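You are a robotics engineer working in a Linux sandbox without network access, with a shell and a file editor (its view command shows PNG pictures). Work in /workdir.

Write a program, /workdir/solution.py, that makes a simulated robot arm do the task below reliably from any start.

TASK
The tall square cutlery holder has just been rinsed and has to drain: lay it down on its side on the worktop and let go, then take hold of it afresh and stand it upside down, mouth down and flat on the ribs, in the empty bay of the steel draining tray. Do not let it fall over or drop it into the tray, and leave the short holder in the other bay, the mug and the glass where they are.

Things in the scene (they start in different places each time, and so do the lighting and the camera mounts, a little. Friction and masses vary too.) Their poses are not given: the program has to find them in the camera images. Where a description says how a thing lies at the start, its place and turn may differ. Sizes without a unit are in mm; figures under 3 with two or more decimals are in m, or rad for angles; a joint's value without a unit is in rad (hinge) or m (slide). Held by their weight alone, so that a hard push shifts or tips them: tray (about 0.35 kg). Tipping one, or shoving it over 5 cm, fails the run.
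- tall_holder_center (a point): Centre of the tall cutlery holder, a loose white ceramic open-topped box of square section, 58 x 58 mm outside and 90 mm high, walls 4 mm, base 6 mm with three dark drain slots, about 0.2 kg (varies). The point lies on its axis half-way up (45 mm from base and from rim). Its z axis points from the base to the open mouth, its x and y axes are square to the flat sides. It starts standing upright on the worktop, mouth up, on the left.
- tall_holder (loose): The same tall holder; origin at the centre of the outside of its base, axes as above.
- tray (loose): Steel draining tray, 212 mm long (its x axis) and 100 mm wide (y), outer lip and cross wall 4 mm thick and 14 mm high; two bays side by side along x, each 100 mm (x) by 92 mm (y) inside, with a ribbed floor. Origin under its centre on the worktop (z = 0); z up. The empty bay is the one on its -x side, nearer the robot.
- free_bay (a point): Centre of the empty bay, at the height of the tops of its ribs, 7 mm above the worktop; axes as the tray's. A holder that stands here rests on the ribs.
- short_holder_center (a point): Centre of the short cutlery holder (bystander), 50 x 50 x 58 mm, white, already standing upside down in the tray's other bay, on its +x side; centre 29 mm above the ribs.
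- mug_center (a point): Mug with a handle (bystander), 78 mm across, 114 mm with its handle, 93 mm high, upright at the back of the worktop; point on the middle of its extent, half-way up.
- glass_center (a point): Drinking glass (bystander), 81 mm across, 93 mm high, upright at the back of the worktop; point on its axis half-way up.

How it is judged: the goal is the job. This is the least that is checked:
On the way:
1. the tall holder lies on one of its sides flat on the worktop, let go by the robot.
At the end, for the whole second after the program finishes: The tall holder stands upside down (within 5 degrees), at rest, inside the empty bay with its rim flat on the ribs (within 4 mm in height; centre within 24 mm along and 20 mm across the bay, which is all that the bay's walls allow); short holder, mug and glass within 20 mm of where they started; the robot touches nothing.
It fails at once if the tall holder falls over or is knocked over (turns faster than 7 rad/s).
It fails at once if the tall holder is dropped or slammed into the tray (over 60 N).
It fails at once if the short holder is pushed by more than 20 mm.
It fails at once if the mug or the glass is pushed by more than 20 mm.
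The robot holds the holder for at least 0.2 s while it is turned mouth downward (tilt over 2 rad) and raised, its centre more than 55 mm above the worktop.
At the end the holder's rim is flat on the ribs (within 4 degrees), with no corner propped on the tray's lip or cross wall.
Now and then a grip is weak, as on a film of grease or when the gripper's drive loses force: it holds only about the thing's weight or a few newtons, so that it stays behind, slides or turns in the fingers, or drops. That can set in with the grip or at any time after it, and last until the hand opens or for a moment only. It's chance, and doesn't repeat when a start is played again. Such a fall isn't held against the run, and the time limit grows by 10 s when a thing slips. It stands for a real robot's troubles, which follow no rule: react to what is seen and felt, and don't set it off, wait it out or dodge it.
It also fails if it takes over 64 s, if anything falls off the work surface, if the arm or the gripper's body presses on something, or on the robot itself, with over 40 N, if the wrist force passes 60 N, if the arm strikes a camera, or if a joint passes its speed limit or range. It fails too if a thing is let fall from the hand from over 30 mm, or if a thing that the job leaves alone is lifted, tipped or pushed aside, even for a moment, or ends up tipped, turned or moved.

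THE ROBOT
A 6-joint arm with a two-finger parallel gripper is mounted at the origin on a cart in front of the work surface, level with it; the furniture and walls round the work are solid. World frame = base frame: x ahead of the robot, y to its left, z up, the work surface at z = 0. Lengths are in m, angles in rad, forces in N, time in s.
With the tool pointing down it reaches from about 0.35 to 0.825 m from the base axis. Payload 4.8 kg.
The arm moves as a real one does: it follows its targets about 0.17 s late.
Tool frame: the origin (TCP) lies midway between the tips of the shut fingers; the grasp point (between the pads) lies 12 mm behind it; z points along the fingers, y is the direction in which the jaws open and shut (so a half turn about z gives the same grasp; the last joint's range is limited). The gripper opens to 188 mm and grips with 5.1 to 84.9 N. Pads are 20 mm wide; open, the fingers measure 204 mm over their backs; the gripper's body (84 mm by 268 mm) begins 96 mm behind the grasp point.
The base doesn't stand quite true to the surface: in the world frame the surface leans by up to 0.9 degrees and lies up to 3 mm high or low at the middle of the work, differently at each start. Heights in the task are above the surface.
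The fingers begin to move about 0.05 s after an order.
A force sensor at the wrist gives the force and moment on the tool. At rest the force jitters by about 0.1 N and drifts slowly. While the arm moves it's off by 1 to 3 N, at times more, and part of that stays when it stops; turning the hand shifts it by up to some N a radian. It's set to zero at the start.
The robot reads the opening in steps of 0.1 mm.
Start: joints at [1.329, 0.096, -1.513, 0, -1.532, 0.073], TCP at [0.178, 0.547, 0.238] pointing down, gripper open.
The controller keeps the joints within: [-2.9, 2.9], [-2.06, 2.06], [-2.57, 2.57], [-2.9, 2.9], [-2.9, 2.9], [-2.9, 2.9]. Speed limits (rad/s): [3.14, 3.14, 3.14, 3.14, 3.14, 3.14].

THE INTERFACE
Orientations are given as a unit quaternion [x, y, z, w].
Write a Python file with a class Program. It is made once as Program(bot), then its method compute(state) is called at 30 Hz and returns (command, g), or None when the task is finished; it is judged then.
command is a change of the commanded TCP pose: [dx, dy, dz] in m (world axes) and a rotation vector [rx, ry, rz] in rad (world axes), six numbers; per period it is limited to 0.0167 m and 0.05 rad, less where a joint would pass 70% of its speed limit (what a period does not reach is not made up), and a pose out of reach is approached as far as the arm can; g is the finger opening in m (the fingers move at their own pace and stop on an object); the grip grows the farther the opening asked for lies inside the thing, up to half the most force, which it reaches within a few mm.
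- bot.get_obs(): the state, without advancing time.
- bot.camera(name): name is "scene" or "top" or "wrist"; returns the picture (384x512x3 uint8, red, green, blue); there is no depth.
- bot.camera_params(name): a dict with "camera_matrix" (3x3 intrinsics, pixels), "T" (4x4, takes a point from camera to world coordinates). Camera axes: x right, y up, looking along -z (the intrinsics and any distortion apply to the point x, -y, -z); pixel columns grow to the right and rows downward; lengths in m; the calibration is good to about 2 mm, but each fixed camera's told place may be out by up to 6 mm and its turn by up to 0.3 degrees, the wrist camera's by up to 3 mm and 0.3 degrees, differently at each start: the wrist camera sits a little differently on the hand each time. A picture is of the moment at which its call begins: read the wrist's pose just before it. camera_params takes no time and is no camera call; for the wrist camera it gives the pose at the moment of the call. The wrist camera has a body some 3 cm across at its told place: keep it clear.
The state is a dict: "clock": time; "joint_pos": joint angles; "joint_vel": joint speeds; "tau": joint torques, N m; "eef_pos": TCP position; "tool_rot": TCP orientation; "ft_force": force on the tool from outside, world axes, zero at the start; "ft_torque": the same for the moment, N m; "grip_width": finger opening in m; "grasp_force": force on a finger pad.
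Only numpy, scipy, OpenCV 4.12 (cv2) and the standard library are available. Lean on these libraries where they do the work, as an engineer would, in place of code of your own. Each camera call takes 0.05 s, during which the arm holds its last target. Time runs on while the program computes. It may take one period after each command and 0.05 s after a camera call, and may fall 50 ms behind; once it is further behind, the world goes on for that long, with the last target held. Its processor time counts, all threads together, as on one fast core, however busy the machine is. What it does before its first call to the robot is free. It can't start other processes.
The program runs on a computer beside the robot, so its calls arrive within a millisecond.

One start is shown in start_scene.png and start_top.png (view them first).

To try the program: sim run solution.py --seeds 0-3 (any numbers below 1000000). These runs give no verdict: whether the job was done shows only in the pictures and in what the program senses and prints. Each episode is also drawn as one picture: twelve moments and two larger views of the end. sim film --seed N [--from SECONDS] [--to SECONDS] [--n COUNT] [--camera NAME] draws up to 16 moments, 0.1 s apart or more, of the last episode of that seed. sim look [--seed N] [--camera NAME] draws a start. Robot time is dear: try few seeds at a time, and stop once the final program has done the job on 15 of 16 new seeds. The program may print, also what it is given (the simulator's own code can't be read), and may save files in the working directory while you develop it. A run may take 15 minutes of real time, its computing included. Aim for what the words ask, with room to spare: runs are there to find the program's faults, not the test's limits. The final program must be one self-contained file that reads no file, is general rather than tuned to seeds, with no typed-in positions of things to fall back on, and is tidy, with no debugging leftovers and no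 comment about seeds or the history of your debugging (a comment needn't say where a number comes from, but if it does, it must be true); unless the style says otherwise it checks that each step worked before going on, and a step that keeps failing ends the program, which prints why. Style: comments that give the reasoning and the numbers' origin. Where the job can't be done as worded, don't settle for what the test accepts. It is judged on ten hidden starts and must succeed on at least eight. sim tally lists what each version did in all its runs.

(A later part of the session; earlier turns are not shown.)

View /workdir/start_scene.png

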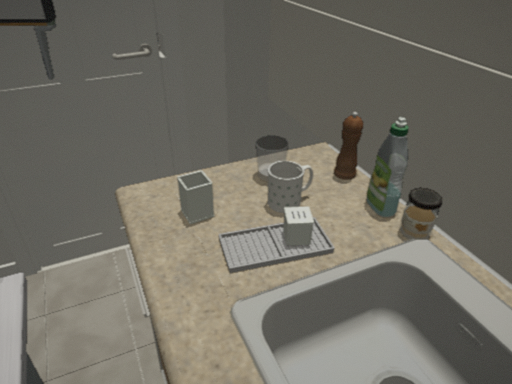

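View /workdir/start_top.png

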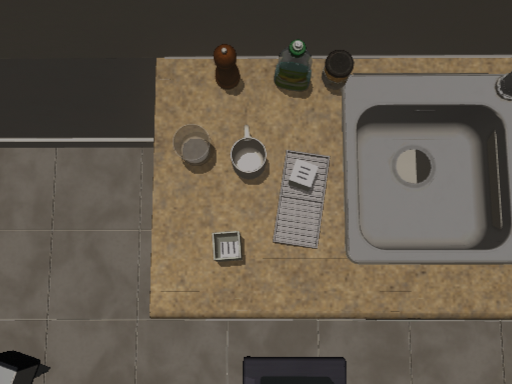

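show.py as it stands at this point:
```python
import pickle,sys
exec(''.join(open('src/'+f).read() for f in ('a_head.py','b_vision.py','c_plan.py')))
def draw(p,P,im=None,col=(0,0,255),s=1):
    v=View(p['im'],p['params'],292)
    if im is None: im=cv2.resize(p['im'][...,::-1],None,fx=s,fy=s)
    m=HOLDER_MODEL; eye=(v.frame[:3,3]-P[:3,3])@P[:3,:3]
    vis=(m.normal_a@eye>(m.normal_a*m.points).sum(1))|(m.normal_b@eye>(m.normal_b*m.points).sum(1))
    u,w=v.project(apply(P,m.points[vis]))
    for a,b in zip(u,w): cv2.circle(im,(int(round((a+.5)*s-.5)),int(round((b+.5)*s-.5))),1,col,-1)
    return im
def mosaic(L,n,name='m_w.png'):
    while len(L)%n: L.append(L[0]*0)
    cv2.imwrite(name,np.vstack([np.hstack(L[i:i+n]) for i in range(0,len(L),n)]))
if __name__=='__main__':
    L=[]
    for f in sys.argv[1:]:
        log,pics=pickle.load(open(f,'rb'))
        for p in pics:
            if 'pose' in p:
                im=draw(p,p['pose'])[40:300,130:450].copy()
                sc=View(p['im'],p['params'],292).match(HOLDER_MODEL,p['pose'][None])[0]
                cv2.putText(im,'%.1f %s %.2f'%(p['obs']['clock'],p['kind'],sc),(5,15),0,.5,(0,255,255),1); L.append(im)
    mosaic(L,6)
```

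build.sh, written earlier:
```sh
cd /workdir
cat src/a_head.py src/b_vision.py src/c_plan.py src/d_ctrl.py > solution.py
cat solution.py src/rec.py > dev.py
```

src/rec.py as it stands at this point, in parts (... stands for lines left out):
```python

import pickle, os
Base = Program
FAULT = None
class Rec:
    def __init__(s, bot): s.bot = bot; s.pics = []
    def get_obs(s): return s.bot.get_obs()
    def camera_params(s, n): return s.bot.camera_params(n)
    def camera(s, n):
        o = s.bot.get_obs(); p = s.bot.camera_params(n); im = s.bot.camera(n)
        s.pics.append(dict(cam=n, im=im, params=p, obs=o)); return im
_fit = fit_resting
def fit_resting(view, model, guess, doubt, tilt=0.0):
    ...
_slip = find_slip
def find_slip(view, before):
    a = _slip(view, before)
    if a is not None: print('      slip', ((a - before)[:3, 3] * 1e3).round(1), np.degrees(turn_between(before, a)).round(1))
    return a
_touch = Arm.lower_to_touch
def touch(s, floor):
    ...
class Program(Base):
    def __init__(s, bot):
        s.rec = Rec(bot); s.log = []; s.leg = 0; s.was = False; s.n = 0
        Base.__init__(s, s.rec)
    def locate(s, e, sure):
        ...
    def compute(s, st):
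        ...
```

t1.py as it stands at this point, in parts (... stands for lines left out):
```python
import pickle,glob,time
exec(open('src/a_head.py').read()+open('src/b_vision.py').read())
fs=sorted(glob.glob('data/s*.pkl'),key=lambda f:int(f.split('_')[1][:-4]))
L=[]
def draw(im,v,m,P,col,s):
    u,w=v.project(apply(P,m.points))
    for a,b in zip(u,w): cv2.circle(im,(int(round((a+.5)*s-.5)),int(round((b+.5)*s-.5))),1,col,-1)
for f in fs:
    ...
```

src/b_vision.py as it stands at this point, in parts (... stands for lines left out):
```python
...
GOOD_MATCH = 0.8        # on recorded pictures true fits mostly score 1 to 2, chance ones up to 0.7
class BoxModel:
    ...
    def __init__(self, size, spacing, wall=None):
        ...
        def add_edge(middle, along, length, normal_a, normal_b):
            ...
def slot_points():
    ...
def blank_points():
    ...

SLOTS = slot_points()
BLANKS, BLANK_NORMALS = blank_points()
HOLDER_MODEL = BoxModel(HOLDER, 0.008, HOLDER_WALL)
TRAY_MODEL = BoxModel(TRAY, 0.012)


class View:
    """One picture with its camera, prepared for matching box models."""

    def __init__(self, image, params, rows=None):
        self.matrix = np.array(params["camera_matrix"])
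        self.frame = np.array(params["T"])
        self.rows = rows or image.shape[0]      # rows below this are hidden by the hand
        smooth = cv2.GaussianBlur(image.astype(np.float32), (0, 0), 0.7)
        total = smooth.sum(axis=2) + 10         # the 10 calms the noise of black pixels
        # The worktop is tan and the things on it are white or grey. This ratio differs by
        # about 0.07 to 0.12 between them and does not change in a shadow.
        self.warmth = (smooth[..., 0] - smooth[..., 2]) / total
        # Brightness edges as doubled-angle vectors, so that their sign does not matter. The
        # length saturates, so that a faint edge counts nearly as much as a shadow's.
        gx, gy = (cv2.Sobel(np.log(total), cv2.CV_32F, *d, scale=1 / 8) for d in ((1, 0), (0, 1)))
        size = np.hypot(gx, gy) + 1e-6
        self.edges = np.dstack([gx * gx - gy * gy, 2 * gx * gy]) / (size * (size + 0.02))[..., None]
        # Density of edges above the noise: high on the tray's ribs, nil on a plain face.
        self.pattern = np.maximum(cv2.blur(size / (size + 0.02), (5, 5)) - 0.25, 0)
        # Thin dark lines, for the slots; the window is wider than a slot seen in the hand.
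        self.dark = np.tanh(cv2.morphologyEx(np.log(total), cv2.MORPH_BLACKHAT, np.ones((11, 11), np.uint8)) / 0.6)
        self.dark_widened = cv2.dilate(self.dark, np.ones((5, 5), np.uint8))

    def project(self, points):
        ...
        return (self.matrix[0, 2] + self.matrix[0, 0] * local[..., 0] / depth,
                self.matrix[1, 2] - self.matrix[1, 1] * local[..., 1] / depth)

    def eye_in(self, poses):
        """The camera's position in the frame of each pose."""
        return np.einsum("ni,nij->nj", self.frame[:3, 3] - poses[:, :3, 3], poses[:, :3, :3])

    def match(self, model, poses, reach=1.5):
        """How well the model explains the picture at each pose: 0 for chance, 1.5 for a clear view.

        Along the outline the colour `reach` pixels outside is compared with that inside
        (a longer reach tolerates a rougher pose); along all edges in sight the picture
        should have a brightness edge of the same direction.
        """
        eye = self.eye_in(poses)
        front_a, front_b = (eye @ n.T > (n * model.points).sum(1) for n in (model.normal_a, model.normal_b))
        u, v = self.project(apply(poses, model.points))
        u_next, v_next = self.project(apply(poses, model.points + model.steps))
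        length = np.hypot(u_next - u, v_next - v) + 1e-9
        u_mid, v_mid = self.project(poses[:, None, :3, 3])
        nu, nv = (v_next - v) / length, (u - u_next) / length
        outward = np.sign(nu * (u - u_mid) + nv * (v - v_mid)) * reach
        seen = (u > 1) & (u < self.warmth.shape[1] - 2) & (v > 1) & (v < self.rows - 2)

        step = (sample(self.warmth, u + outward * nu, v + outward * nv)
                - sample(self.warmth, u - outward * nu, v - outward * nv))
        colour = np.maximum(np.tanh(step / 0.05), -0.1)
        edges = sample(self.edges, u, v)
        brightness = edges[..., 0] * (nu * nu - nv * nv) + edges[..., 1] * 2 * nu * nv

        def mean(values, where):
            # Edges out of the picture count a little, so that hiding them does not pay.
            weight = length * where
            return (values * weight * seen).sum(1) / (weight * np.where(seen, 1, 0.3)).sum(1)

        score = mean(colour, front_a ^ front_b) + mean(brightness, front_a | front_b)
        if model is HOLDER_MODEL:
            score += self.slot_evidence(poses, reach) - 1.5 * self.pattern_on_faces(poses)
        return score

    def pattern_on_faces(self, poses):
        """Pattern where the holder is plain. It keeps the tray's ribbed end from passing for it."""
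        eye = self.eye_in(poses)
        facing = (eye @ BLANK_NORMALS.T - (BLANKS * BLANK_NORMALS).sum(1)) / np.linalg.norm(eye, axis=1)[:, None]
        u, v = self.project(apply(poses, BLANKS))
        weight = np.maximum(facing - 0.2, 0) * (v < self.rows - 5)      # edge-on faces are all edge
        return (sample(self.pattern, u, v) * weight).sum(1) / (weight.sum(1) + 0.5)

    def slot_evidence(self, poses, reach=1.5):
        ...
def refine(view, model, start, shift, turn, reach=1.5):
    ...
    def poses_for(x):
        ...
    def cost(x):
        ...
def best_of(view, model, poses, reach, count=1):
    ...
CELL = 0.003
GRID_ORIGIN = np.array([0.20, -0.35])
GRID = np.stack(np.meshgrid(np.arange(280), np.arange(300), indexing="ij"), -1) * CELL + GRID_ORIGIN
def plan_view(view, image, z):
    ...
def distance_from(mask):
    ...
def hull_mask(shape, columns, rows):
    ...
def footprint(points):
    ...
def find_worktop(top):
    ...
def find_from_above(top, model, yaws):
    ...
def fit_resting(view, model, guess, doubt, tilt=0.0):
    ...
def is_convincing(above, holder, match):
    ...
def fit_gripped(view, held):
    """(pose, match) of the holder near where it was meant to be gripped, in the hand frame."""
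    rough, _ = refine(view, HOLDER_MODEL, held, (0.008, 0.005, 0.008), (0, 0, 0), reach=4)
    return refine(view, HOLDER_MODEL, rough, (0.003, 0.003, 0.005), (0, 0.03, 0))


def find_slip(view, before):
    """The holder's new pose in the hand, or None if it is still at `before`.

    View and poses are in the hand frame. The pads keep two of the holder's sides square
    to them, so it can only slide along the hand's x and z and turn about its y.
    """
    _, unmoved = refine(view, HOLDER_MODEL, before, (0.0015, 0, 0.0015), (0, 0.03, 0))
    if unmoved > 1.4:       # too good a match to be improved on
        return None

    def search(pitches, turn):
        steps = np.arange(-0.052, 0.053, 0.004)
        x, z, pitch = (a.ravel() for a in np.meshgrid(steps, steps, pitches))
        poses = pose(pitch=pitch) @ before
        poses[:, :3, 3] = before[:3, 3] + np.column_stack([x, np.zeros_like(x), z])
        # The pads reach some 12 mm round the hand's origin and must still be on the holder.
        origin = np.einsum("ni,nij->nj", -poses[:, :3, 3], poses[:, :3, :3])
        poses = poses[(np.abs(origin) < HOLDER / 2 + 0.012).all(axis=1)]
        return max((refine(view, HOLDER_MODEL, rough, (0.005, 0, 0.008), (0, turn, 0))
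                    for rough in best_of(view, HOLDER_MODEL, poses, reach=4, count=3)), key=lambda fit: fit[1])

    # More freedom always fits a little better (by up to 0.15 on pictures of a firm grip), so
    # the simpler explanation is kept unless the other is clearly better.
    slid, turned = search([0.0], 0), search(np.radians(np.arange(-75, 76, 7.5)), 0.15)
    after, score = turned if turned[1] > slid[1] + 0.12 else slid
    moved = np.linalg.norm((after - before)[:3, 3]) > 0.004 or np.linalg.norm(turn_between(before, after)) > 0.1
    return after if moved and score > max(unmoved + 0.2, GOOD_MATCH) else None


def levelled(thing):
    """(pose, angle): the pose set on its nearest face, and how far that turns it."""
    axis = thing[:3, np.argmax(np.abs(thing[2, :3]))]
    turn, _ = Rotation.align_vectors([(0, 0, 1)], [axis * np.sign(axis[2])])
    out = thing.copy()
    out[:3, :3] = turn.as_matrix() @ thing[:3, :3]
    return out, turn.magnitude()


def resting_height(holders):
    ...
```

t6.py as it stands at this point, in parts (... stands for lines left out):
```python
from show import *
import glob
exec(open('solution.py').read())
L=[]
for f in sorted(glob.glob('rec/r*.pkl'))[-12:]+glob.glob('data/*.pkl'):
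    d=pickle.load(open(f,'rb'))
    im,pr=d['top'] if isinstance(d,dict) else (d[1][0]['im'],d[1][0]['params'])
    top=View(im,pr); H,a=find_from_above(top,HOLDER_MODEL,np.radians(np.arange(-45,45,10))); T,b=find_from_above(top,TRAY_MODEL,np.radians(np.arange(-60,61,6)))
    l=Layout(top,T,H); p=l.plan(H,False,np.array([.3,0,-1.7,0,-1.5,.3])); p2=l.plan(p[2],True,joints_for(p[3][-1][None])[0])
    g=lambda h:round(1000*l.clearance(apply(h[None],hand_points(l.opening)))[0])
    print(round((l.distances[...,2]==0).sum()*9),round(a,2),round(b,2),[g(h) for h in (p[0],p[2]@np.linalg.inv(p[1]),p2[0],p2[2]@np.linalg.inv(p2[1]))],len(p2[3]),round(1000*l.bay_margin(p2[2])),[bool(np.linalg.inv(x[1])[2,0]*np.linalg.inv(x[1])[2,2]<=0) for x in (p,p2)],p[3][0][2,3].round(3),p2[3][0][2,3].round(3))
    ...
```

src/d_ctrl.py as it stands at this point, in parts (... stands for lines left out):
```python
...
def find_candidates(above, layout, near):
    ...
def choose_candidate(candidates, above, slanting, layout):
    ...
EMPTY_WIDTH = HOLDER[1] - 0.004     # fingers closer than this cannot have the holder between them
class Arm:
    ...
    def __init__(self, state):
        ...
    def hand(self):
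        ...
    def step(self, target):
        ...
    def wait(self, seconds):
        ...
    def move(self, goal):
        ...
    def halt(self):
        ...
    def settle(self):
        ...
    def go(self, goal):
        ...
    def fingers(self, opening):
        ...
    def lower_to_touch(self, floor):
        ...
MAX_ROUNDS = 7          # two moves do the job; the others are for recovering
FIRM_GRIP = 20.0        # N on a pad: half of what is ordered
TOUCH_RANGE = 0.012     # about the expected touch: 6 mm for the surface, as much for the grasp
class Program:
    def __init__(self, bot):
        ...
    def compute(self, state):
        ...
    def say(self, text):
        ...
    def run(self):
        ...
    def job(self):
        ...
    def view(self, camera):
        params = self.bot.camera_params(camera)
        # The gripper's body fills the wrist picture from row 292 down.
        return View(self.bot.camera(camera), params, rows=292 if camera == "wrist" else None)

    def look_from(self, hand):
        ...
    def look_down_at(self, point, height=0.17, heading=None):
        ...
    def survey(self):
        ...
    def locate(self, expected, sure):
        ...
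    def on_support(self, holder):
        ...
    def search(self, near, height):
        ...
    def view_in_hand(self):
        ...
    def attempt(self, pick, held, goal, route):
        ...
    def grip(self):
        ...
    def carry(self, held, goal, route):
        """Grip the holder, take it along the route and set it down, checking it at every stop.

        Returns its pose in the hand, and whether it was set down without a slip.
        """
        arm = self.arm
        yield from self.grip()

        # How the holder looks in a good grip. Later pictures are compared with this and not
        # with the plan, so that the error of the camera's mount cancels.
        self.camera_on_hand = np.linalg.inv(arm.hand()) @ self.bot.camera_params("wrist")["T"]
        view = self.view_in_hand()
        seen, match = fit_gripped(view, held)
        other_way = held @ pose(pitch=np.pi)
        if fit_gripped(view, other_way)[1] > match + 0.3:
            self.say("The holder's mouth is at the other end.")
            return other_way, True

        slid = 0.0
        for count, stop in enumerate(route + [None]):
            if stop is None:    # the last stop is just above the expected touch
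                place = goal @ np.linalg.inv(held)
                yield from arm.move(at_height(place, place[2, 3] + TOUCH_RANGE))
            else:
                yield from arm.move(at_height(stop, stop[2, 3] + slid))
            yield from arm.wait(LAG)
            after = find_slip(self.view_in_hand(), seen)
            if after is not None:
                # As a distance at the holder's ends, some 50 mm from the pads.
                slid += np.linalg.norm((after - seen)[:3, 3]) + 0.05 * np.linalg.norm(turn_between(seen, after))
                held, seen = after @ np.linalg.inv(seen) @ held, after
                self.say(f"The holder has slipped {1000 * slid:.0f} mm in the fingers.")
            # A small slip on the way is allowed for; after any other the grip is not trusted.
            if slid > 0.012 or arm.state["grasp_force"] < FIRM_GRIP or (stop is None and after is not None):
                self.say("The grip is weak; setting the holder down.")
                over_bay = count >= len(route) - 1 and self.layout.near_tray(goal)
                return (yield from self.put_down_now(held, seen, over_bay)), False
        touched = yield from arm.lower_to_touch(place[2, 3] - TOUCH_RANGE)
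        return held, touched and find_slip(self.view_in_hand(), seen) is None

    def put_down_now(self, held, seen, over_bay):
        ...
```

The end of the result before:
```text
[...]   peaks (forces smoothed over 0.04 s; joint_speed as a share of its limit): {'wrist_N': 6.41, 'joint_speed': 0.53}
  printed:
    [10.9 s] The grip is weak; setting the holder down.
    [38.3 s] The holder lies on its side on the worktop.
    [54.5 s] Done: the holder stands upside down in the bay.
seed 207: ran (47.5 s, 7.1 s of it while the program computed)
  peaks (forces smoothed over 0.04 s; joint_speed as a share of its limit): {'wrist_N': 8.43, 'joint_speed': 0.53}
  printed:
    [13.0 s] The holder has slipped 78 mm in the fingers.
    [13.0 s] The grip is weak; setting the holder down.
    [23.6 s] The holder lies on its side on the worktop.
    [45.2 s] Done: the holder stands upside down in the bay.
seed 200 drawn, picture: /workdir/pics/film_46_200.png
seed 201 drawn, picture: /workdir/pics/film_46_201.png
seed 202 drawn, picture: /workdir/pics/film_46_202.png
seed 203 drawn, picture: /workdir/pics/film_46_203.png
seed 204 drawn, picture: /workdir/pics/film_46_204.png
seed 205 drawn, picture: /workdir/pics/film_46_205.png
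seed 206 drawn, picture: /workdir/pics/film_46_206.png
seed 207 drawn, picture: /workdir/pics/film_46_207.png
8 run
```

```bash
cd /workdir; sim film --seed 207 --from 10 --to 21 --n 16; sim film --seed 206 --from 8 --to 30 --n 16; sim tally | tail -4
```

View /workdir/pics/film_46_207.png

```text
picture: /workdir/pics/part_0_207.png
picture: /workdir/pics/part_1_206.png
version 12, dev.py: 6 runs, on seeds 100-105; peak wrist force 10 N, highest fall 0 mm, largest shift of a thing to be left alone 0 mm
version 13, fault_F.py: 1 runs, on seeds 14; peak wrist force 10 N, highest fall 6 mm, largest shift of a thing to be left alone 0 mm
version 14, fault_B.py: 1 runs, on seeds 13; peak wrist force 8 N, highest fall 9 mm, largest shift of a thing to be left alone 0 mm
version 15, solution.py as it stands: 8 runs, on seeds 200-207; peak wrist force 9 N, highest fall 10 mm, largest shift of a thing to be left alone 1 mm
```

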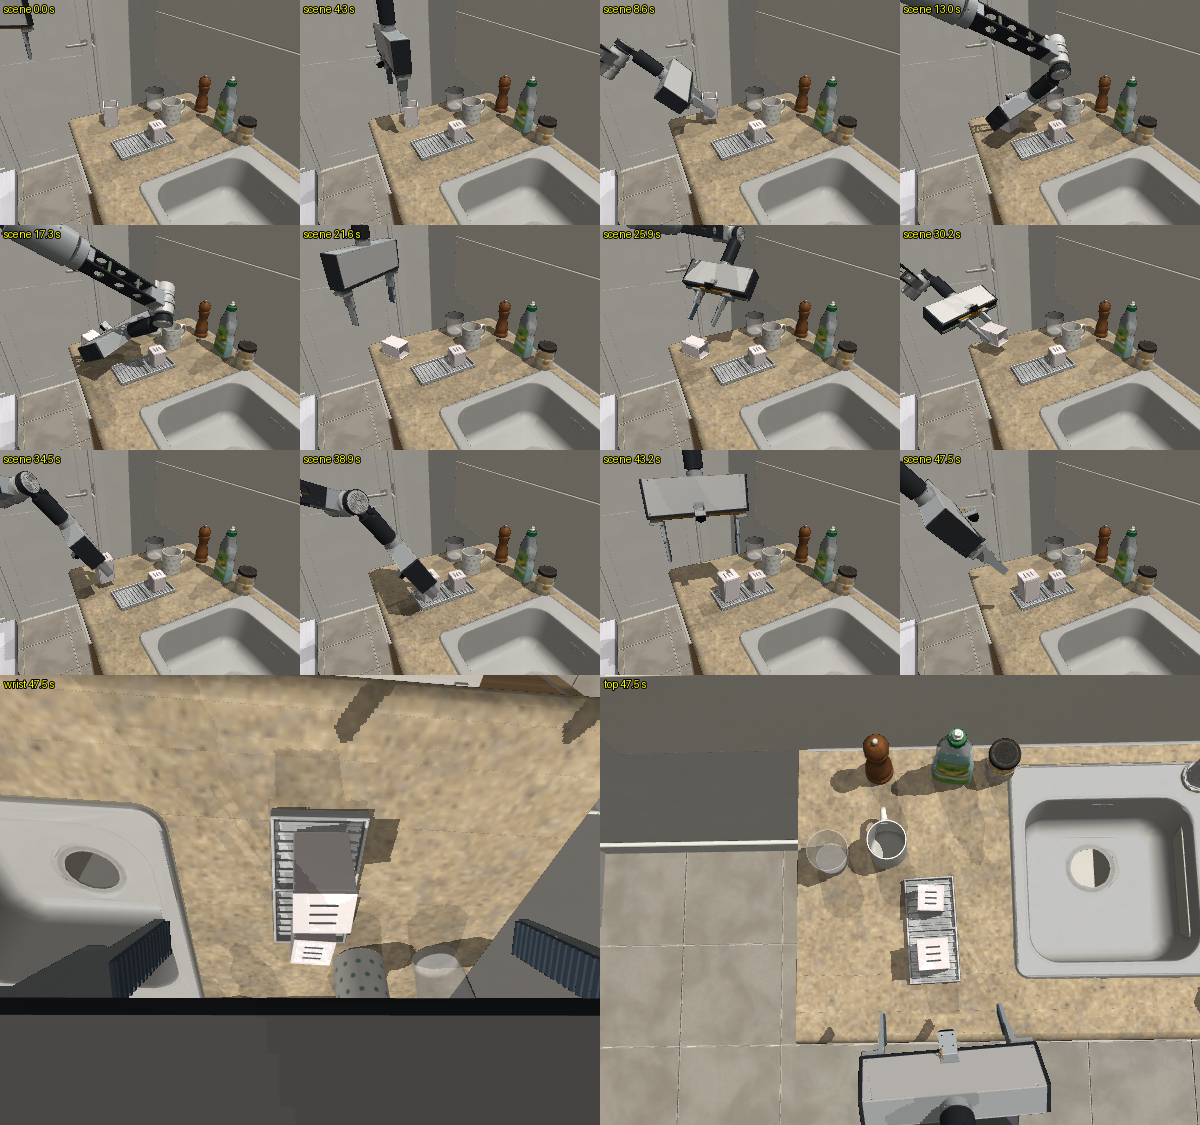

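```bash
cd /workdir; sim film --seed 207 --from 9 --to 20 --n 16 --camera wrist
```

View /workdir/pics/part_2_207.png

View /workdir/pics/part_0_207.png

View /workdir/pics/part_1_206.png

```text
picture: /workdir/pics/part_2_207.png
```

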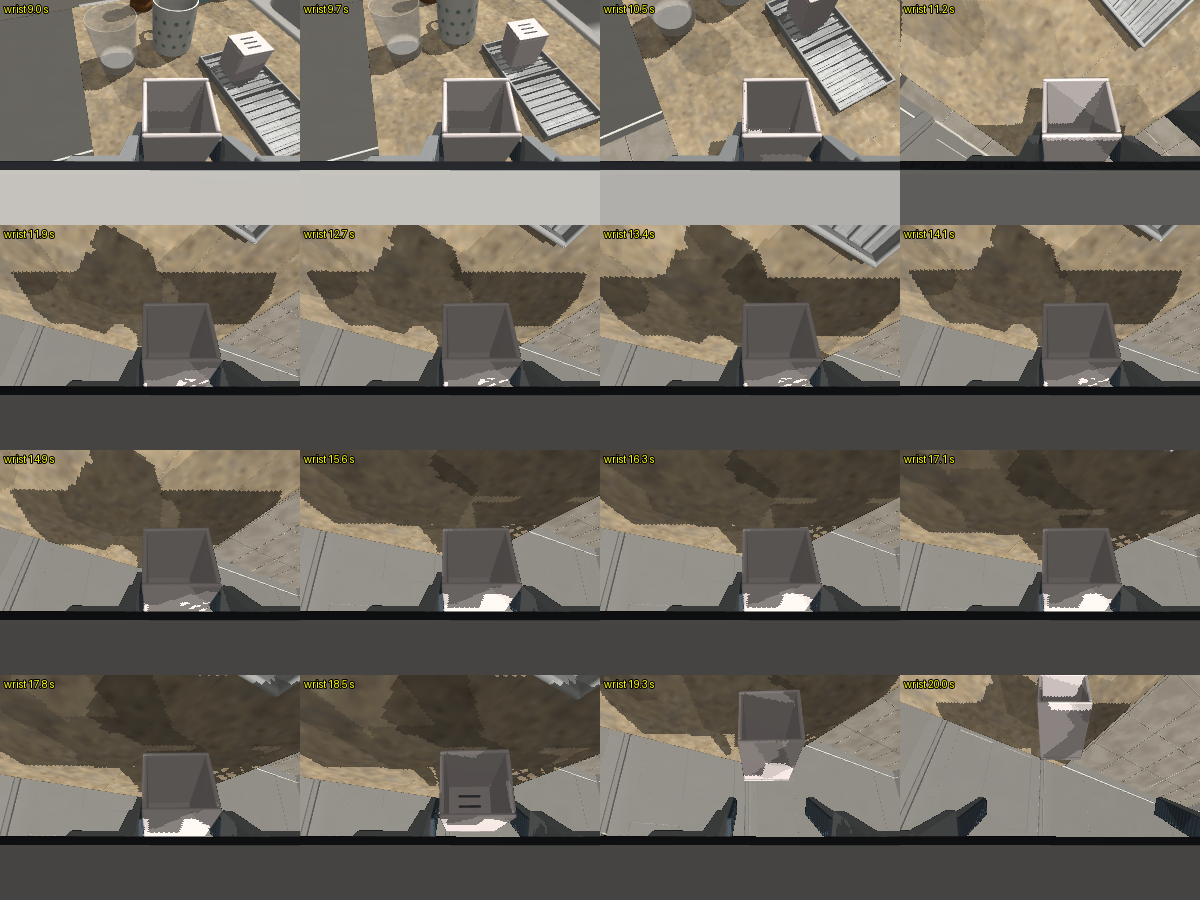

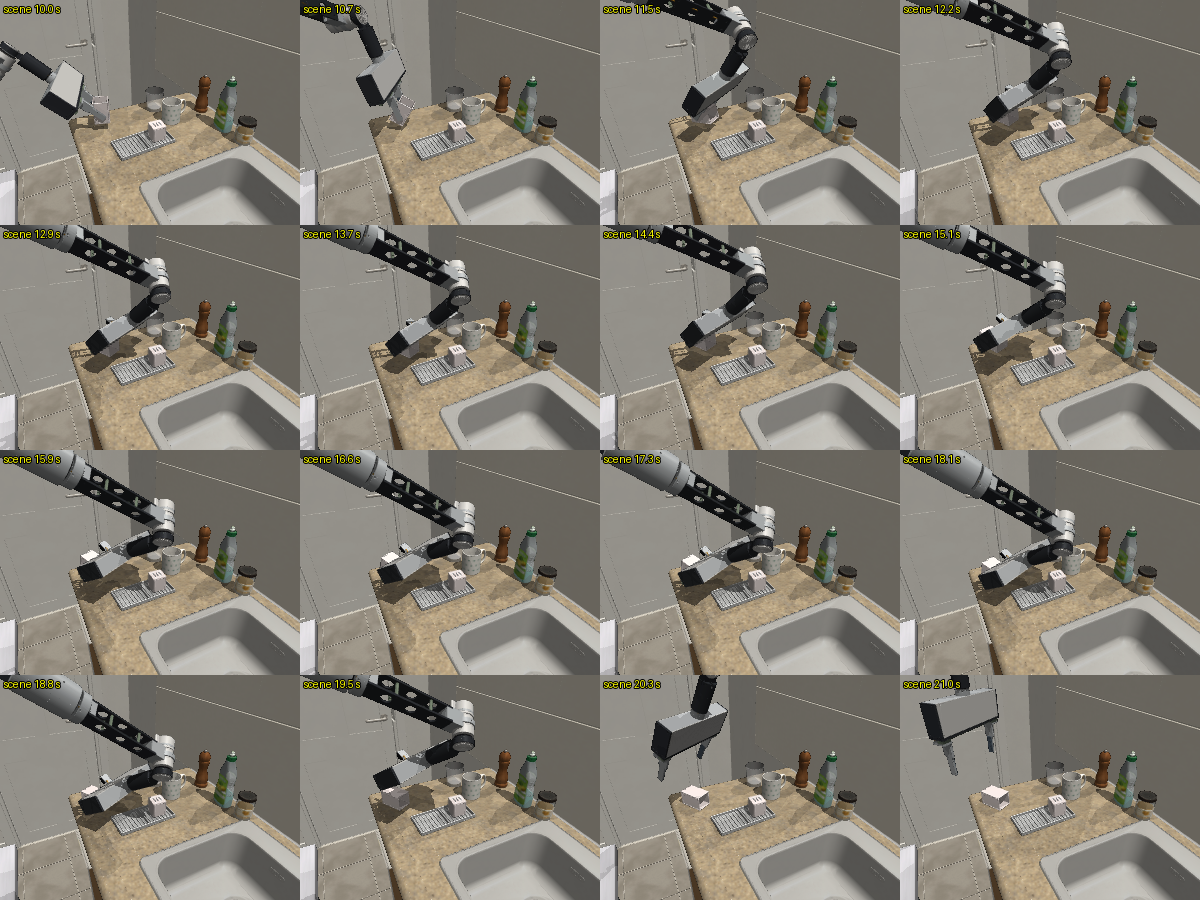

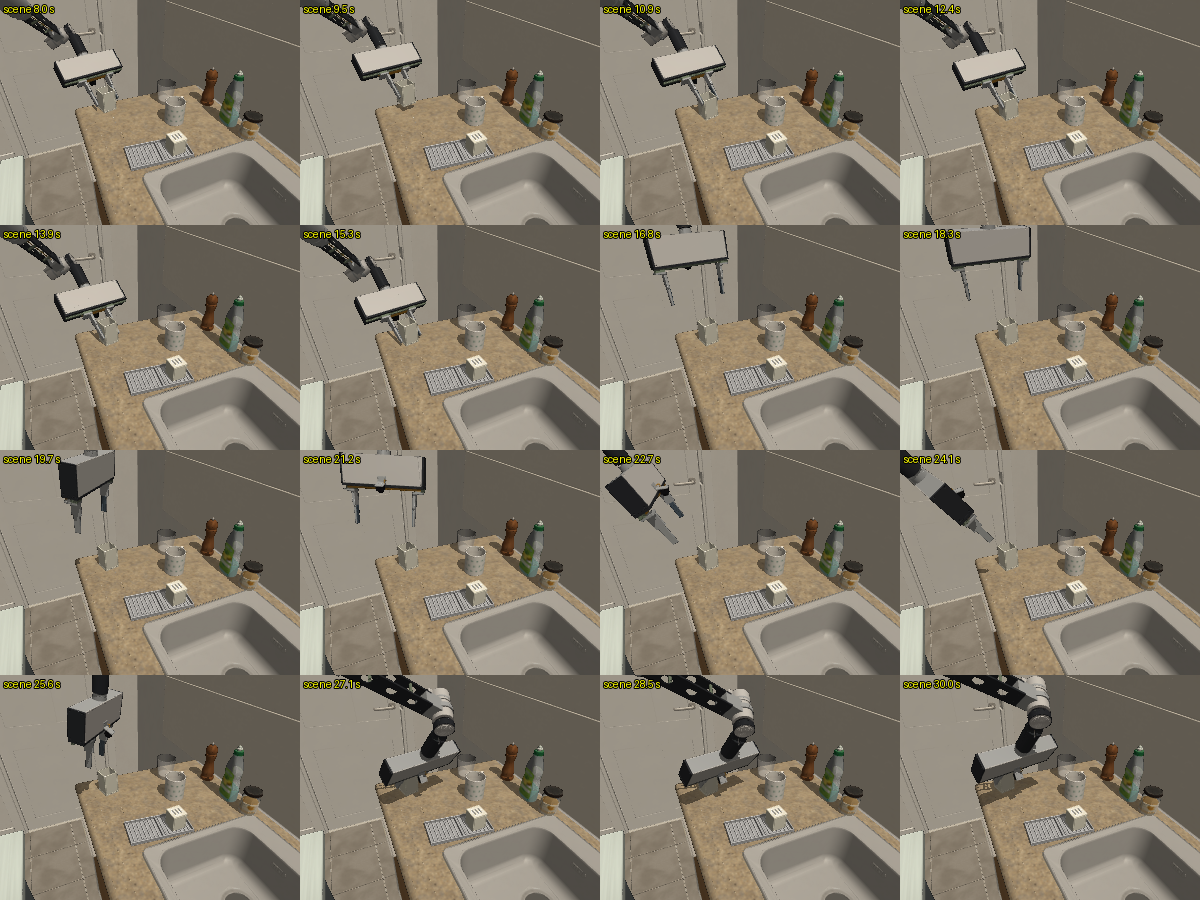

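```bash
cd /workdir; python3 - <<'E'
s=open('src/rec.py').read()
s=s.replace("    a = _slip(view, before)\n","    a = _slip(view, before); CUR[0].pics[-1].update(before=before.copy(), frame=view.frame.copy())\n").replace("FAULT = None","FAULT = None\nCUR = []").replace("s.rec = Rec(bot);","s.rec = Rec(bot); CUR.append(s.rec);")
open('src/rec.py','w').write(s)
E
sh build.sh; sim run dev.py --seeds 207
```

```text
seed 207: ran (40.88 s, 5.08 s of it while the program computed)
  peaks (forces smoothed over 0.04 s; joint_speed as a share of its limit): {'wrist_N': 8.43, 'joint_speed': 0.53}
  printed:
          fit 1.53 d [4.2 2.6 1.7] [0. 0. 0.] at [0.568 0.1   0.009] axis [0. 0. 1.]
          fit 1.97 d [2.3 1.4 2.7] [0.  0.  1.8] at [0.507 0.274 0.048] axis [0. 0. 1.]
          slip [ -0.9   0.  -11. ] [  0. -75.   0.]
    [11.8 s] The holder has slipped 77 mm in the fingers.
    [11.8 s] The grip is weak; setting the holder down.
          touch True 7.9 t 16.7
          fit 0.66 d [ 1.7 -1.9 -8. ] [0. 0. 0.] at [0.43  0.272 0.037] axis [0. 0. 1.]
          fit 0.62 d [0.9 5.7 7.6] [0.  0.  4.8] at [0.489 0.148 0.063] axis [0. 0. 1.]
          fit 0.65 d [-2.3 -1.8 -8. ] [-0.   0.  -0.2] at [0.444 0.248 0.037] axis [ 0.  0. -1.]
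          fit 0.62 d [ 1.9  4.1 -7.9] [-0.   0.   0.2] at [0.43  0.272 0.037] axis [ 0.  0. -1.]
          fit 1.66 d [ 1.3 -1.   7.6] [ 0.  -0.  -0.4] at [0.435 0.261 0.037] axis [-0.49  0.87  0.  ]
          fit 1.07 d [-7.6 11.6  4.3] [ 0.  -0.  -0.2] at [0.438 0.256 0.033] axis [-0.5   0.87  0.  ]
          fit 0.68 d [-1.1 -0.8 -4.9] [-0.   0.   0.9] at [0.434 0.26  0.032] axis [-0.51  0.86  0.  ]
          fit 1.66 d [1.1 0.8 4.6] [ 0.  -0.  -0.8] at [0.435 0.261 0.036] axis [-0.5   0.87  0.  ]
          fit 0.85 d [-1.1 -0.8 -5. ] [-0.   0.   0.9] at [0.434 0.26  0.032] axis [ 0.51 -0.86 -0.  ]
          fit 1.66 d [1.1 0.8 5.1] [ 0.  -0.  -0.9] at [0.435 0.261 0.037] axis [ 0.5  -0.87 -0.  ]
          fit 0.68 d [-4.7  5.3 -2.3] [-0.   0.   0.8] at [0.434 0.261 0.031] axis [-0.51  0.86  0.  ]
          fit 1.66 d [1.5 0.  5.7] [ 0.  -0.  -0.9] at [0.435 0.261 0.037] axis [-0.49  0.87  0.  ]
          fit 0.85 d [-4.6  5.2 -2.3] [-0.   0.   0.6] at [0.434 0.261 0.031] axis [ 0.51 -0.86 -0.  ]
          fit 1.66 d [1.5 0.3 5.4] [ 0.  -0.  -0.8] at [0.435 0.261 0.036] axis [ 0.49 -0.87 -0.  ]
          fit 0.64 d [  6.9 -14.2  -7.6] [ 0.   0.  -1.4] at [0.437 0.258 0.029] axis [0. 0. 1.]
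          fit 0.75 d [  6.8 -11.4  -6.7] [0.  0.  0.6] at [0.443 0.247 0.023] axis [0. 0. 1.]
    [22.2 s] The holder lies on its side on the worktop.
          touch True 4.0 t 36.7
          fit 1.21 d [-3.   0.9 -1.2] [0.  0.  0.4] at [0.514 0.1   0.055] axis [ 0. -0. -1.]
          bay margin 13.7
    [39.5 s] Done: the holder stands upside down in the bay.
    /workdir/rec/r2440.pkl
seed 207 drawn, picture: /workdir/pics/film_47_207.png
1 run
```

```bash
cd /workdir; python3 - <<'E'
s=open('src/b_vision.py').read()
s=s.replace("def match(self, model, poses, reach=1.5):","def match(self, model, poses, reach=1.5, inner_edges=True):")
s=s.replace("        score = mean(colour, front_a ^ front_b) + mean(brightness, front_a | front_b)\n","        outline = front_a ^ front_b\n        score = mean(colour, outline) + mean(brightness, front_a | front_b if inner_edges else outline)\n")
s=s.replace("    _, unmoved = refine(view, HOLDER_MODEL, before,","    same, unmoved = refine(view, HOLDER_MODEL, before,")
old=s[s.index("    moved = np.linalg.norm((after - before)"):s.index("def levelled")]
s=s.replace(old,'''    moved = np.linalg.norm((after - before)[:3, 3]) > 0.004 or np.linalg.norm(turn_between(before, after)) > 0.1
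    # In the hand's shadow the inner edges fade, and any pose with the same outline and fewer
    # of them scores better. So a slip must also show in the outline or the slots.
    outline_same, outline_after = view.match(HOLDER_MODEL, np.array([same, after]), inner_edges=False)
    DBG.append((round(unmoved,2),round(score,2),round(outline_same,2),round(outline_after,2),moved))
    if moved and score > max(unmoved + 0.2, GOOD_MATCH) and outline_after > outline_same + 0.2:
        return after
    return None


''')
open('src/b_vision.py','w').write(s)
E
cat > t8.py <<'E'
import pickle,glob,sys
exec(''.join(open('src/'+f).read() for f in ('a_head.py','b_vision.py','c_plan.py')))
np.set_printoptions(precision=0,suppress=True,linewidth=200)
from multiprocessing import Pool
DBG=[]
def hand(o):
    f=pose(o['eef_pos']); f[:3,:3]=Rotation.from_quat(o['tool_rot']).as_matrix(); return f@pose((0,0,-PAD_DEPTH))
def job(f):
    log,pics=pickle.load(open(f,'rb')); ref=None; out=[]
    for p in pics:
        h=hand(p['obs']); hi=np.linalg.inv(h)
        if p.get('kind') in('look','ref'): H=p['pose']; ref=None
        if p['cam']=='wrist' and p['obs']['grip_width']<.063:
            v=View(p['im'],p['params'],292); v.frame=hi@v.frame
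            if ref is None:
                t=max([hi@H@pose(yaw=k*np.pi/2) for k in range(4)],key=lambda t:t[1,1]); ref,s=fit_gripped(v,t); o=fit_gripped(v,t@pose(pitch=np.pi))[1]
                out.append('%s REF %.2f other %.2f'%(f,s,o))
            else:
                DBG.clear(); a=find_slip(v,ref)
                if DBG: out.append('%s %s %.1f %s gain %.2f %.2f %s'%(f,p.get('kind'),p['obs']['clock'],' '.join(str(x) for x in DBG[0]),DBG[0][1]-DBG[0][0],DBG[0][3]-DBG[0][2],'' if a is None else 'SLIP %s %.0f'%((a-ref)[:3,3]*1e3,np.degrees(turn_between(ref,a))[1])))
    return out
for o in Pool(4).map(job,sorted(glob.glob('rec/r*.pkl')),1): print('\n'.join(o))
E
OMP_NUM_THREADS=1 OPENBLAS_NUM_THREADS=1 python3 t8.py > t8.out; grep -c gain t8.out; grep True t8.out; grep REF t8.out | awk '{print $3-$5}' | sort -n | head -8 | xargs
```

```text
184
rec/r1234.pkl hand 9.5 0.76 0.81 0.76 0.81 True gain 0.05 0.05 
rec/r1425.pkl moved 6.6 1.31 1.67 1.28 1.62 True gain 0.36 0.34 SLIP [-3.  0.  7.] 0
rec/r1425.pkl moved 7.2 0.41 1.6 0.4 1.59 True gain 1.19 1.19 SLIP [-11.   0.  18.] 0
rec/r1425.pkl moved 7.8 0.06 1.4 0.1 1.3 True gain 1.34 1.20 SLIP [-18.   0.  30.] 0
rec/r1425.pkl moved 8.4 0.22 1.6 0.24 1.49 True gain 1.38 1.25 SLIP [ 2.  0. 19.] 0
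rec/r1425.pkl moved 9.2 0.4 1.35 0.32 1.37 True gain 0.95 1.05 SLIP [0. 0. 4.] 7
rec/r1425.pkl moved 10.2 0.42 1.21 0.45 1.2 True gain 0.79 0.75 SLIP [-1.  0.  7.] 20
rec/r1425.pkl moved 11.3 0.12 0.78 0.29 0.66 True gain 0.66 0.37 
rec/r1425.pkl moved 27.7 0.67 1.1 0.55 1.05 True gain 0.43 0.50 SLIP [-4.  0.  3.] 0
rec/r1425.pkl moved 28.2 0.47 1.15 0.31 1.1 True gain 0.68 0.79 SLIP [-13.   0.  18.] 0
rec/r1425.pkl moved 28.8 0.29 1.16 0.13 1.21 True gain 0.87 1.08 SLIP [-25.   0.  26.] 0
rec/r1425.pkl moved 29.6 0.62 1.02 0.65 0.96 True gain 0.40 0.31 SLIP [-3.  0. 20.] 0
rec/r1425.pkl moved 30.5 0.6 0.84 0.55 0.83 True gain 0.24 0.28 SLIP [ 1.  0. 10.] 5
rec/r1425.pkl moved 31.5 0.69 0.92 0.58 0.85 True gain 0.23 0.27 SLIP [-2.  0.  7.] 7
rec/r1425.pkl moved 32.6 0.41 0.73 0.26 0.64 True gain 0.32 0.38 
rec/r1426.pkl moved 8.0 0.38 0.78 0.46 0.75 True gain 0.40 0.29 
rec/r1426.pkl moved 8.6 0.29 0.82 0.36 0.78 True gain 0.53 0.42 SLIP [12.  0. 19.] -3
rec/r1426.pkl moved 9.2 0.18 0.88 0.24 0.8 True gain 0.70 0.56 SLIP [22.  0. 30.] -3
rec/r1426.pkl moved 9.9 0.12 0.81 0.15 0.74 True gain 0.69 0.59 SLIP [20.  0.  8.] -3
rec/r1426.pkl moved 10.7 0.4 0.74 0.48 0.6 True gain 0.34 0.12 
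rec/r1426.pkl moved 11.7 0.28 0.73 0.34 0.6 True gain 0.45 0.26 
rec/r1426.pkl moved 12.8 0.09 0.81 0.16 0.75 True gain 0.72 0.59 SLIP [ 5.  0. 21.] -39
rec/r1426.pkl moved 26.7 0.25 1.54 0.2 1.52 True gain 1.29 1.32 SLIP [6. 0. 2.] 0
rec/r1426.pkl moved 27.2 0.15 1.62 0.28 1.58 True gain 1.47 1.30 SLIP [17.  0.  9.] 0
rec/r1426.pkl moved 27.8 0.24 1.66 0.19 1.62 True gain 1.42 1.43 SLIP [31.  0. 18.] 0
rec/r1426.pkl moved 28.4 -0.11 1.57 -0.03 1.51 True gain 1.68 1.54 SLIP [20.  0. -2.] 0
rec/r1426.pkl moved 29.2 0.64 1.56 0.58 1.5 True gain 0.92 0.92 SLIP [2. 0. 1.] -8
rec/r1426.pkl moved 30.1 0.37 1.59 0.34 1.56 True gain 1.22 1.22 SLIP [4. 0. 6.] -21
rec/r1426.pkl moved 31.1 0.16 1.01 0.09 1.04 True gain 0.85 0.95 SLIP [ 2.  0. 15.] -40
rec/r1546.pkl None 31.1 0.51 0.53 0.47 0.4 True gain 0.02 -0.07 
rec/r1550.pkl None 32.0 1.12 1.25 1.24 1.25 True gain 0.13 0.01 
rec/r1638.pkl None 11.2 -0.09 0.74 -0.07 0.6 True gain 0.83 0.67 
rec/r1638.pkl None 29.2 0.66 0.87 0.63 0.72 True gain 0.21 0.09 
rec/r1638.pkl None 30.7 0.68 0.88 0.66 0.76 True gain 0.20 0.10 
rec/r1684.pkl None 29.9 0.33 1.61 0.26 1.56 True gain 1.28 1.30 SLIP [-5.  0. 29.] 0
rec/r1779.pkl None 26.6 1.02 1.91 1.13 1.88 True gain 0.89 0.75 SLIP [5. 0. 1.] -3
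rec/r1816.pkl None 43.5 0.55 0.64 0.57 0.69 True gain 0.09 0.12 
rec/r1929.pkl None 13.5 0.9 0.9 0.9 0.85 True gain 0.00 -0.05 
rec/r2057.pkl None 29.7 0.14 1.43 0.07 1.45 True gain 1.29 1.38 SLIP [-18.   0.  30.] 0
rec/r2440.pkl None 11.8 0.54 0.82 0.58 0.82 True gain 0.28 0.24 SLIP [ -1.   0. -11.] -75
rec/r2440.pkl None 14.1 0.47 0.72 0.53 0.72 True gain 0.25 0.19 
rec/r2440.pkl None 28.7 1.18 1.35 1.31 1.32 True gain 0.17 0.01 
rec/r2440.pkl None 34.1 1.14 1.22 1.14 1.18 True gain 0.08 0.04 
rec/r2440.pkl None 35.2 1.13 1.23 1.13 1.2 True gain 0.10 0.07 
rec/r2440.pkl None 36.7 1.1 1.22 1.1 1.2 True gain 0.12 0.10 
-0.09 -0.07 -0.06 -0.05 0.04 0.05 0.27 0.28
```

```bash
cd /workdir; python3 - <<'E'
s=open('src/b_vision.py').read()
old=s[s.index("    def match(self"):s.index("        eye = self.eye_in(poses)\n        front_a")]
s=s.replace(old,'''    def edge_evidence(self, model, poses, reach):
        """What the picture shows at each of the model's points, for each pose.

        `colour` compares the warmth `reach` pixels outside with that inside (a longer reach
        tolerates a rougher pose), `brightness` asks for an edge of the right direction.
        Also returned: whether the point is in the picture, and how many pixels of outline
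        and of any edge facing the camera it stands for.
        """
''')
old=s[s.index("\n        def mean(values, where):"):s.index("    def pattern_on_faces")]
s=s.replace(old,'''        return colour, brightness, seen, length * (front_a ^ front_b), length * (front_a | front_b)

    def match(self, model, poses, reach=1.5):
        """How well the model explains the picture at each pose: 0 for chance, 1.5 for a clear view."""
        colour, brightness, seen, outline, any_edge = self.edge_evidence(model, poses, reach)

        def mean(values, weight):
            # Edges out of the picture count a little, so that hiding them does not pay.
            return (values * weight * seen).sum(1) / (weight * np.where(seen, 1, 0.3)).sum(1)

        score = mean(colour, outline) + mean(brightness, any_edge)
        if model is HOLDER_MODEL:
            score += self.slot_evidence(poses, reach) - 1.5 * self.pattern_on_faces(poses)
        return score

    def support(self, poses):
        """Like match for the held holder, but only from what a shadow leaves (outline and slots),
        and summed rather than averaged, so that a pose gains nothing by having fewer weak edges."""
        colour, brightness, seen, outline, _ = self.edge_evidence(HOLDER_MODEL, poses, 1.5)
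        # About 350 pixels of its outline are in the picture.
        return ((colour + brightness) * outline * seen).sum(1) / 350 + self.slot_evidence(poses)

''')
old=s[s.index("    # In the hand's shadow the inner"):s.index("def levelled")]
s=s.replace(old,'''    # In the hand's shadow the inner edges fade, and a very different pose with the same
    # outline can match better. So a slip must also explain more of the picture.
    gain = np.diff(view.support(np.array([same, after])))[0]
    DBG.append((round(unmoved,2),round(score,2),0,round(gain,2),moved))
    return after if moved and score > max(unmoved + 0.2, 0.7) and gain > 0.2 else None


''')
s=s.replace("    after, score = turned if turned[1] > slid[1] + 0.12 else slid\n","    margin = 0.12 + 0.1 * np.linalg.norm(turn_between(before, turned[0]))\n    after, score = turned if turned[1] > slid[1] + margin else slid\n")
s=s.replace("the simpler explanation is kept unless the other is clearly better.","the milder explanation is kept unless the other is clearly better.")
open('src/b_vision.py','w').write(s)
s=open('t8.py').read()
s=s.replace("o=fit_gripped(v,t@pose(pitch=np.pi))[1]","s,o=v.slot_evidence(np.array([ref,fit_gripped(v,t@pose(pitch=np.pi))[0]])); ee=v.edge_evidence(HOLDER_MODEL,ref[None],1.5); LL=(ee[2]*ee[3]).sum()").replace("other %.2f'%(f,s,o)","other %.2f %.0f'%(f,s,o,LL)")
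open('t8.py','w').write(s)
E
OMP_NUM_THREADS=1 OPENBLAS_NUM_THREADS=1 python3 t8.py > t8.out; grep True t8.out; grep REF t8.out | awk '{print $3-$5, $1,$3,$5}' | sort -n | head -8;  grep REF t8.out | awk '{print $6}' | xargs
```

```text
rec/r1425.pkl moved 6.6 1.31 1.67 0 0.38 True gain 0.36 0.38 SLIP [-3.  0.  7.] 0
rec/r1425.pkl moved 7.2 0.41 1.6 0 1.45 True gain 1.19 1.45 SLIP [-11.   0.  18.] 0
rec/r1425.pkl moved 7.8 0.06 1.4 0 1.09 True gain 1.34 1.09 SLIP [-18.   0.  30.] 0
rec/r1425.pkl moved 8.4 0.22 1.6 0 1.3 True gain 1.38 1.30 SLIP [ 2.  0. 19.] 0
rec/r1425.pkl moved 9.2 0.4 1.35 0 1.2 True gain 0.95 1.20 SLIP [0. 0. 4.] 7
rec/r1425.pkl moved 10.2 0.42 1.21 0 0.73 True gain 0.79 0.73 SLIP [-1.  0.  7.] 20
rec/r1425.pkl moved 11.3 0.12 0.78 0 0.22 True gain 0.66 0.22 SLIP [-11.   0.  27.] 73
rec/r1425.pkl moved 27.7 0.67 1.1 0 0.57 True gain 0.43 0.57 SLIP [-4.  0.  3.] 0
rec/r1425.pkl moved 28.2 0.47 1.15 0 0.8 True gain 0.68 0.80 SLIP [-13.   0.  18.] 0
rec/r1425.pkl moved 28.8 0.29 1.16 0 0.93 True gain 0.87 0.93 SLIP [-25.   0.  26.] 0
rec/r1425.pkl moved 29.6 0.62 1.02 0 0.34 True gain 0.40 0.34 SLIP [-3.  0. 20.] 0
rec/r1425.pkl moved 30.5 0.6 0.72 0 0.03 True gain 0.12 0.03 
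rec/r1425.pkl moved 31.5 0.69 0.8 0 0.23 True gain 0.11 0.23 
rec/r1425.pkl moved 32.6 0.41 0.73 0 0.43 True gain 0.32 0.43 SLIP [-3.  0. 18.] 14
rec/r1426.pkl moved 8.0 0.38 0.66 0 0.12 True gain 0.28 0.12 
rec/r1426.pkl moved 8.6 0.29 0.82 0 0.51 True gain 0.53 0.51 SLIP [12.  0. 19.] -3
rec/r1426.pkl moved 9.2 0.18 0.88 0 0.8 True gain 0.70 0.80 SLIP [22.  0. 30.] -3
rec/r1426.pkl moved 9.9 0.12 0.81 0 0.83 True gain 0.69 0.83 SLIP [20.  0.  8.] -3
rec/r1426.pkl moved 10.7 0.4 0.74 0 -0.14 True gain 0.34 -0.14 
rec/r1426.pkl moved 11.7 0.28 0.6 0 0.15 True gain 0.32 0.15 
rec/r1426.pkl moved 12.8 0.09 0.81 0 0.35 True gain 0.72 0.35 SLIP [ 5.  0. 21.] -39
rec/r1426.pkl moved 26.7 0.25 1.54 0 1.32 True gain 1.29 1.32 SLIP [6. 0. 2.] 0
rec/r1426.pkl moved 27.2 0.15 1.62 0 1.34 True gain 1.47 1.34 SLIP [17.  0.  9.] 0
rec/r1426.pkl moved 27.8 0.24 1.66 0 1.48 True gain 1.42 1.48 SLIP [31.  0. 18.] 0
rec/r1426.pkl moved 28.4 -0.11 1.57 0 1.7 True gain 1.68 1.70 SLIP [20.  0. -2.] 0
rec/r1426.pkl moved 29.2 0.64 1.56 0 0.83 True gain 0.92 0.83 SLIP [2. 0. 1.] -8
rec/r1426.pkl moved 30.1 0.37 1.59 0 1.1 True gain 1.22 1.10 SLIP [4. 0. 6.] -21
rec/r1426.pkl moved 31.1 0.16 1.01 0 0.8 True gain 0.85 0.80 SLIP [ 2.  0. 15.] -40
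rec/r1546.pkl None 31.1 0.51 0.53 0 -0.04 True gain 0.02 -0.04 
rec/r1638.pkl None 11.2 -0.09 0.74 0 0.43 True gain 0.83 0.43 SLIP [-23.   0. -18.] 0
rec/r1638.pkl None 29.2 0.66 0.87 0 -0.15 True gain 0.21 -0.15 
rec/r1638.pkl None 30.7 0.68 0.88 0 -0.13 True gain 0.20 -0.13 
rec/r1684.pkl None 29.9 0.33 1.61 0 0.94 True gain 1.28 0.94 SLIP [-5.  0. 29.] 0
rec/r1779.pkl None 26.6 1.02 1.91 0 0.94 True gain 0.89 0.94 SLIP [5. 0. 1.] -3
rec/r1816.pkl None 43.5 0.55 0.64 0 0.14 True gain 0.09 0.14 
rec/r1929.pkl None 13.5 0.9 0.9 0 -0.06 True gain 0.00 -0.06 
rec/r2057.pkl None 29.7 0.14 1.43 0 1.06 True gain 1.29 1.06 SLIP [-18.   0.  30.] 0
rec/r2440.pkl None 11.8 0.54 0.82 0 -0.05 True gain 0.28 -0.05 
rec/r2440.pkl None 14.1 0.47 0.72 0 -0.13 True gain 0.25 -0.13 
rec/r2440.pkl None 28.7 1.18 1.35 0 0.13 True gain 0.17 0.13 
-0.25 rec/r1816.pkl -0.25 0.00
0 rec/r1233.pkl 0.00 0.00
0 rec/r1234.pkl 0.00 0.00
0 rec/r1425.pkl 0.00 0.00
0 rec/r1426.pkl 0.00 0.00
0 rec/r1546.pkl 0.00 0.00
0.24 rec/r1927.pkl 0.00 -0.24
0.24 rec/r2440.pkl 0.00 -0.24
346 357 378 479 514 387 381 469 437 348 417 368 511 386 447 357 440 437 473 447 350 353 428 473 318 434 333 342 434 474 321 436 368 454 354 428 349 423 465 434 473 431 467 428 343 449 352 430 457 320 436 536 352 452 368
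```

```bash
cd /workdir; cat > t9.py <<'E'
from show import *
import show; DBG=show.DBG=[]
def hand(o):
    f=pose(o['eef_pos']); f[:3,:3]=Rotation.from_quat(o['tool_rot']).as_matrix(); return f@pose((0,0,-PAD_DEPTH))
log,pics=pickle.load(open('rec/r1638.pkl','rb'))
H=pics[2]['pose']; V=[]
for p in pics[3:5]:
    h=hand(p['obs']); v=View(p['im'],p['params'],292); v.frame=np.linalg.inv(h)@v.frame; V.append((v,h,p))
t=max([np.linalg.inv(V[0][1])@H@pose(yaw=k*np.pi/2) for k in range(4)],key=lambda t:t[1,1]); ref,_=fit_gripped(V[0][0],t)
v,h,p=V[1]; a=find_slip(v,ref); tr=np.linalg.inv(h)@V[0][1]@ref
b,s=refine(v,HOLDER_MODEL,tr,(.005,0,.008),(0,0,0)); print((b-ref)[:3,3],s,v.pattern_on_faces(np.array([a,b])),v.slot_evidence(np.array([a,b])),v.support(np.array([a,b])),v.match(HOLDER_MODEL,np.array([a,b]),4))
mosaic([draw(V[0][2],V[0][1]@ref),draw(p,h@a),draw(p,h@b)],3)
E
python3 t9.py
```

View /workdir/m_w.png

```text
[-0.02901376 -0.00050137  0.02236583] 0.6914804319076965 [0.         0.10834199] [0. 0.] [0.71745643 0.61967981] [0.60669696 0.57320639]
```

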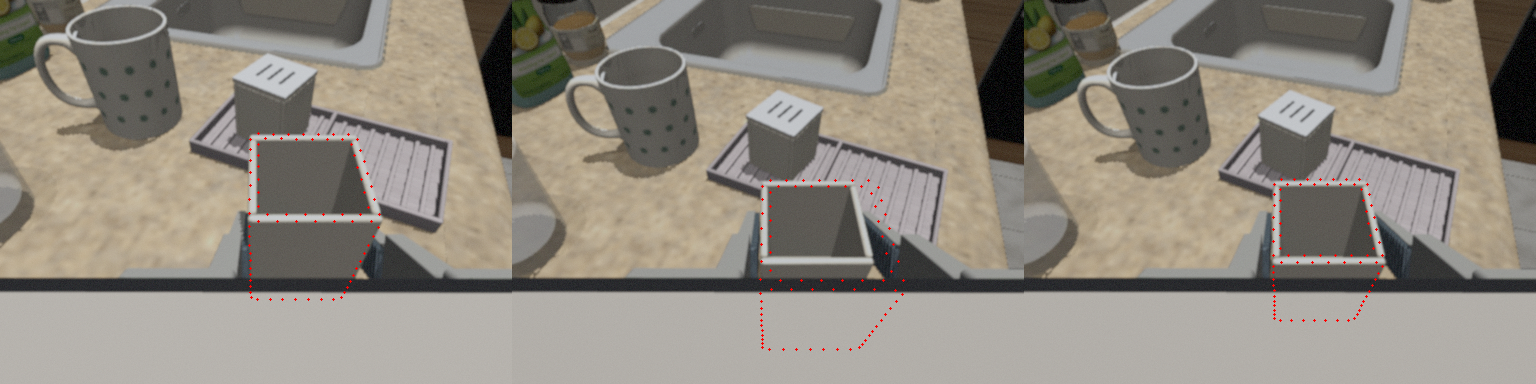

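```bash
cd /workdir; python3 - <<'E'
s=open('src/b_vision.py').read()
s=s.replace('''class View:
''','''def rows_above_hand(image):
    """How many rows of a wrist picture are free of the gripper's body.

    The body fills the bottom quarter or so, depending on how the camera sits, and begins
    with a black band about 14 rows deep that spans the picture.
    """
    first = 250
    brightest = np.percentile(image[first:first + 80].sum(axis=2), 95, axis=1)
    return first + int(np.argmin(np.convolve(brightest, np.ones(12), "valid"))) - 3


class View:
''')
s=s.replace("def __init__(self, image, params, rows=None):","def __init__(self, image, params, on_wrist=False):")
s=s.replace("self.rows = rows or image.shape[0]      # rows below this are hidden by the hand","self.rows = rows_above_hand(image) if on_wrist else len(image)")
s=s.replace("gain > 0.2 else","gain > 0.2 else")
s=s.replace("# About 350 pixels of its outline are in the picture.","# At least some 350 pixels of its outline are in the picture, as a rule.")
open('src/b_vision.py','w').write(s)
s=open('src/d_ctrl.py').read()
s=s.replace("        # The gripper's body fills the wrist picture from row 292 down.\n","").replace('rows=292 if camera == "wrist" else None)','on_wrist=camera == "wrist")')
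old=s[s.index("        seen, match = fit_gripped"):s.index("            self.say(\"The holder's mouth")]
s=s.replace(old,'''        seen = fit_gripped(view, held)
        other_way = held @ pose(pitch=np.pi)
        # From here an end is in full view: missing slots score -0.25, present ones about 0.45.
        if np.diff(view.slot_evidence(np.array([seen, fit_gripped(view, other_way)])))[0] > 0.18:
''')
open('src/d_ctrl.py','w').write(s)
s=open('src/b_vision.py').read()
s=s.replace('"""(pose, match) of the holder near where it was meant to be gripped, in the hand frame."""','"""The holder\'s pose near where it was meant to be gripped, in the hand frame."""').replace("(0.003, 0.003, 0.005), (0, 0.03, 0))\n","(0.003, 0.003, 0.005), (0, 0.03, 0))[0]\n")
open('src/b_vision.py','w').write(s)
s=open('t8.py').read()
s=s.replace("ref,s=fit_gripped","ref=fit_gripped").replace("np.pi))[0]]","np.pi))]")
open('t8.py','w').write(s)
E
python3 - <<'E'
import sys,glob; sys.path.insert(0,'/workdir')
import os; os.chdir('/workdir')
from show import *
for f in sorted(glob.glob('rec/r*.pkl')):
    log,pics=pickle.load(open(f,'rb')); r=[rows_above_hand(p['im']) for p in pics if p['cam']=='wrist']; print((min(r),max(r)),end=' ')
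E
OMP_NUM_THREADS=1 OPENBLAS_NUM_THREADS=1 python3 t8.py > t8.out; echo; grep True t8.out | grep -v "r142[56]"; grep -c SLIP t8.out; grep REF t8.out | awk '{print $3-$5}' | sort -n | head -8 | xargs
```

```text
(295, 295) (291, 291) (289, 289) (288, 289) (292, 292) (294, 294) (289, 289) (279, 280) (276, 277) (292, 292) (290, 291) (290, 290) (288, 288) (291, 292) (294, 296) (293, 294) (277, 277) (290, 291) (294, 295) (286, 286) (293, 294) (291, 292) (278, 279) 
rec/r1638.pkl None 11.2 -0.08 0.99 0 0.39 True gain 1.07 0.39 SLIP [-29.   0.  23.] 0
rec/r1684.pkl None 29.9 0.19 1.63 0 1.15 True gain 1.44 1.15 SLIP [-5.  0. 30.] 0
rec/r1779.pkl None 26.6 0.98 1.91 0 1.14 True gain 0.93 1.14 SLIP [5. 0. 2.] -2
rec/r1816.pkl None 43.5 0.54 0.63 0 0.15 True gain 0.09 0.15 
rec/r1929.pkl None 13.5 0.9 0.9 0 -0.05 True gain 0.00 -0.05 
rec/r2057.pkl None 29.7 0.14 1.44 0 1.03 True gain 1.30 1.03 SLIP [-18.   0.  31.] 0
28
-0.25 0 0 0 0 0 0.24 0.24
```

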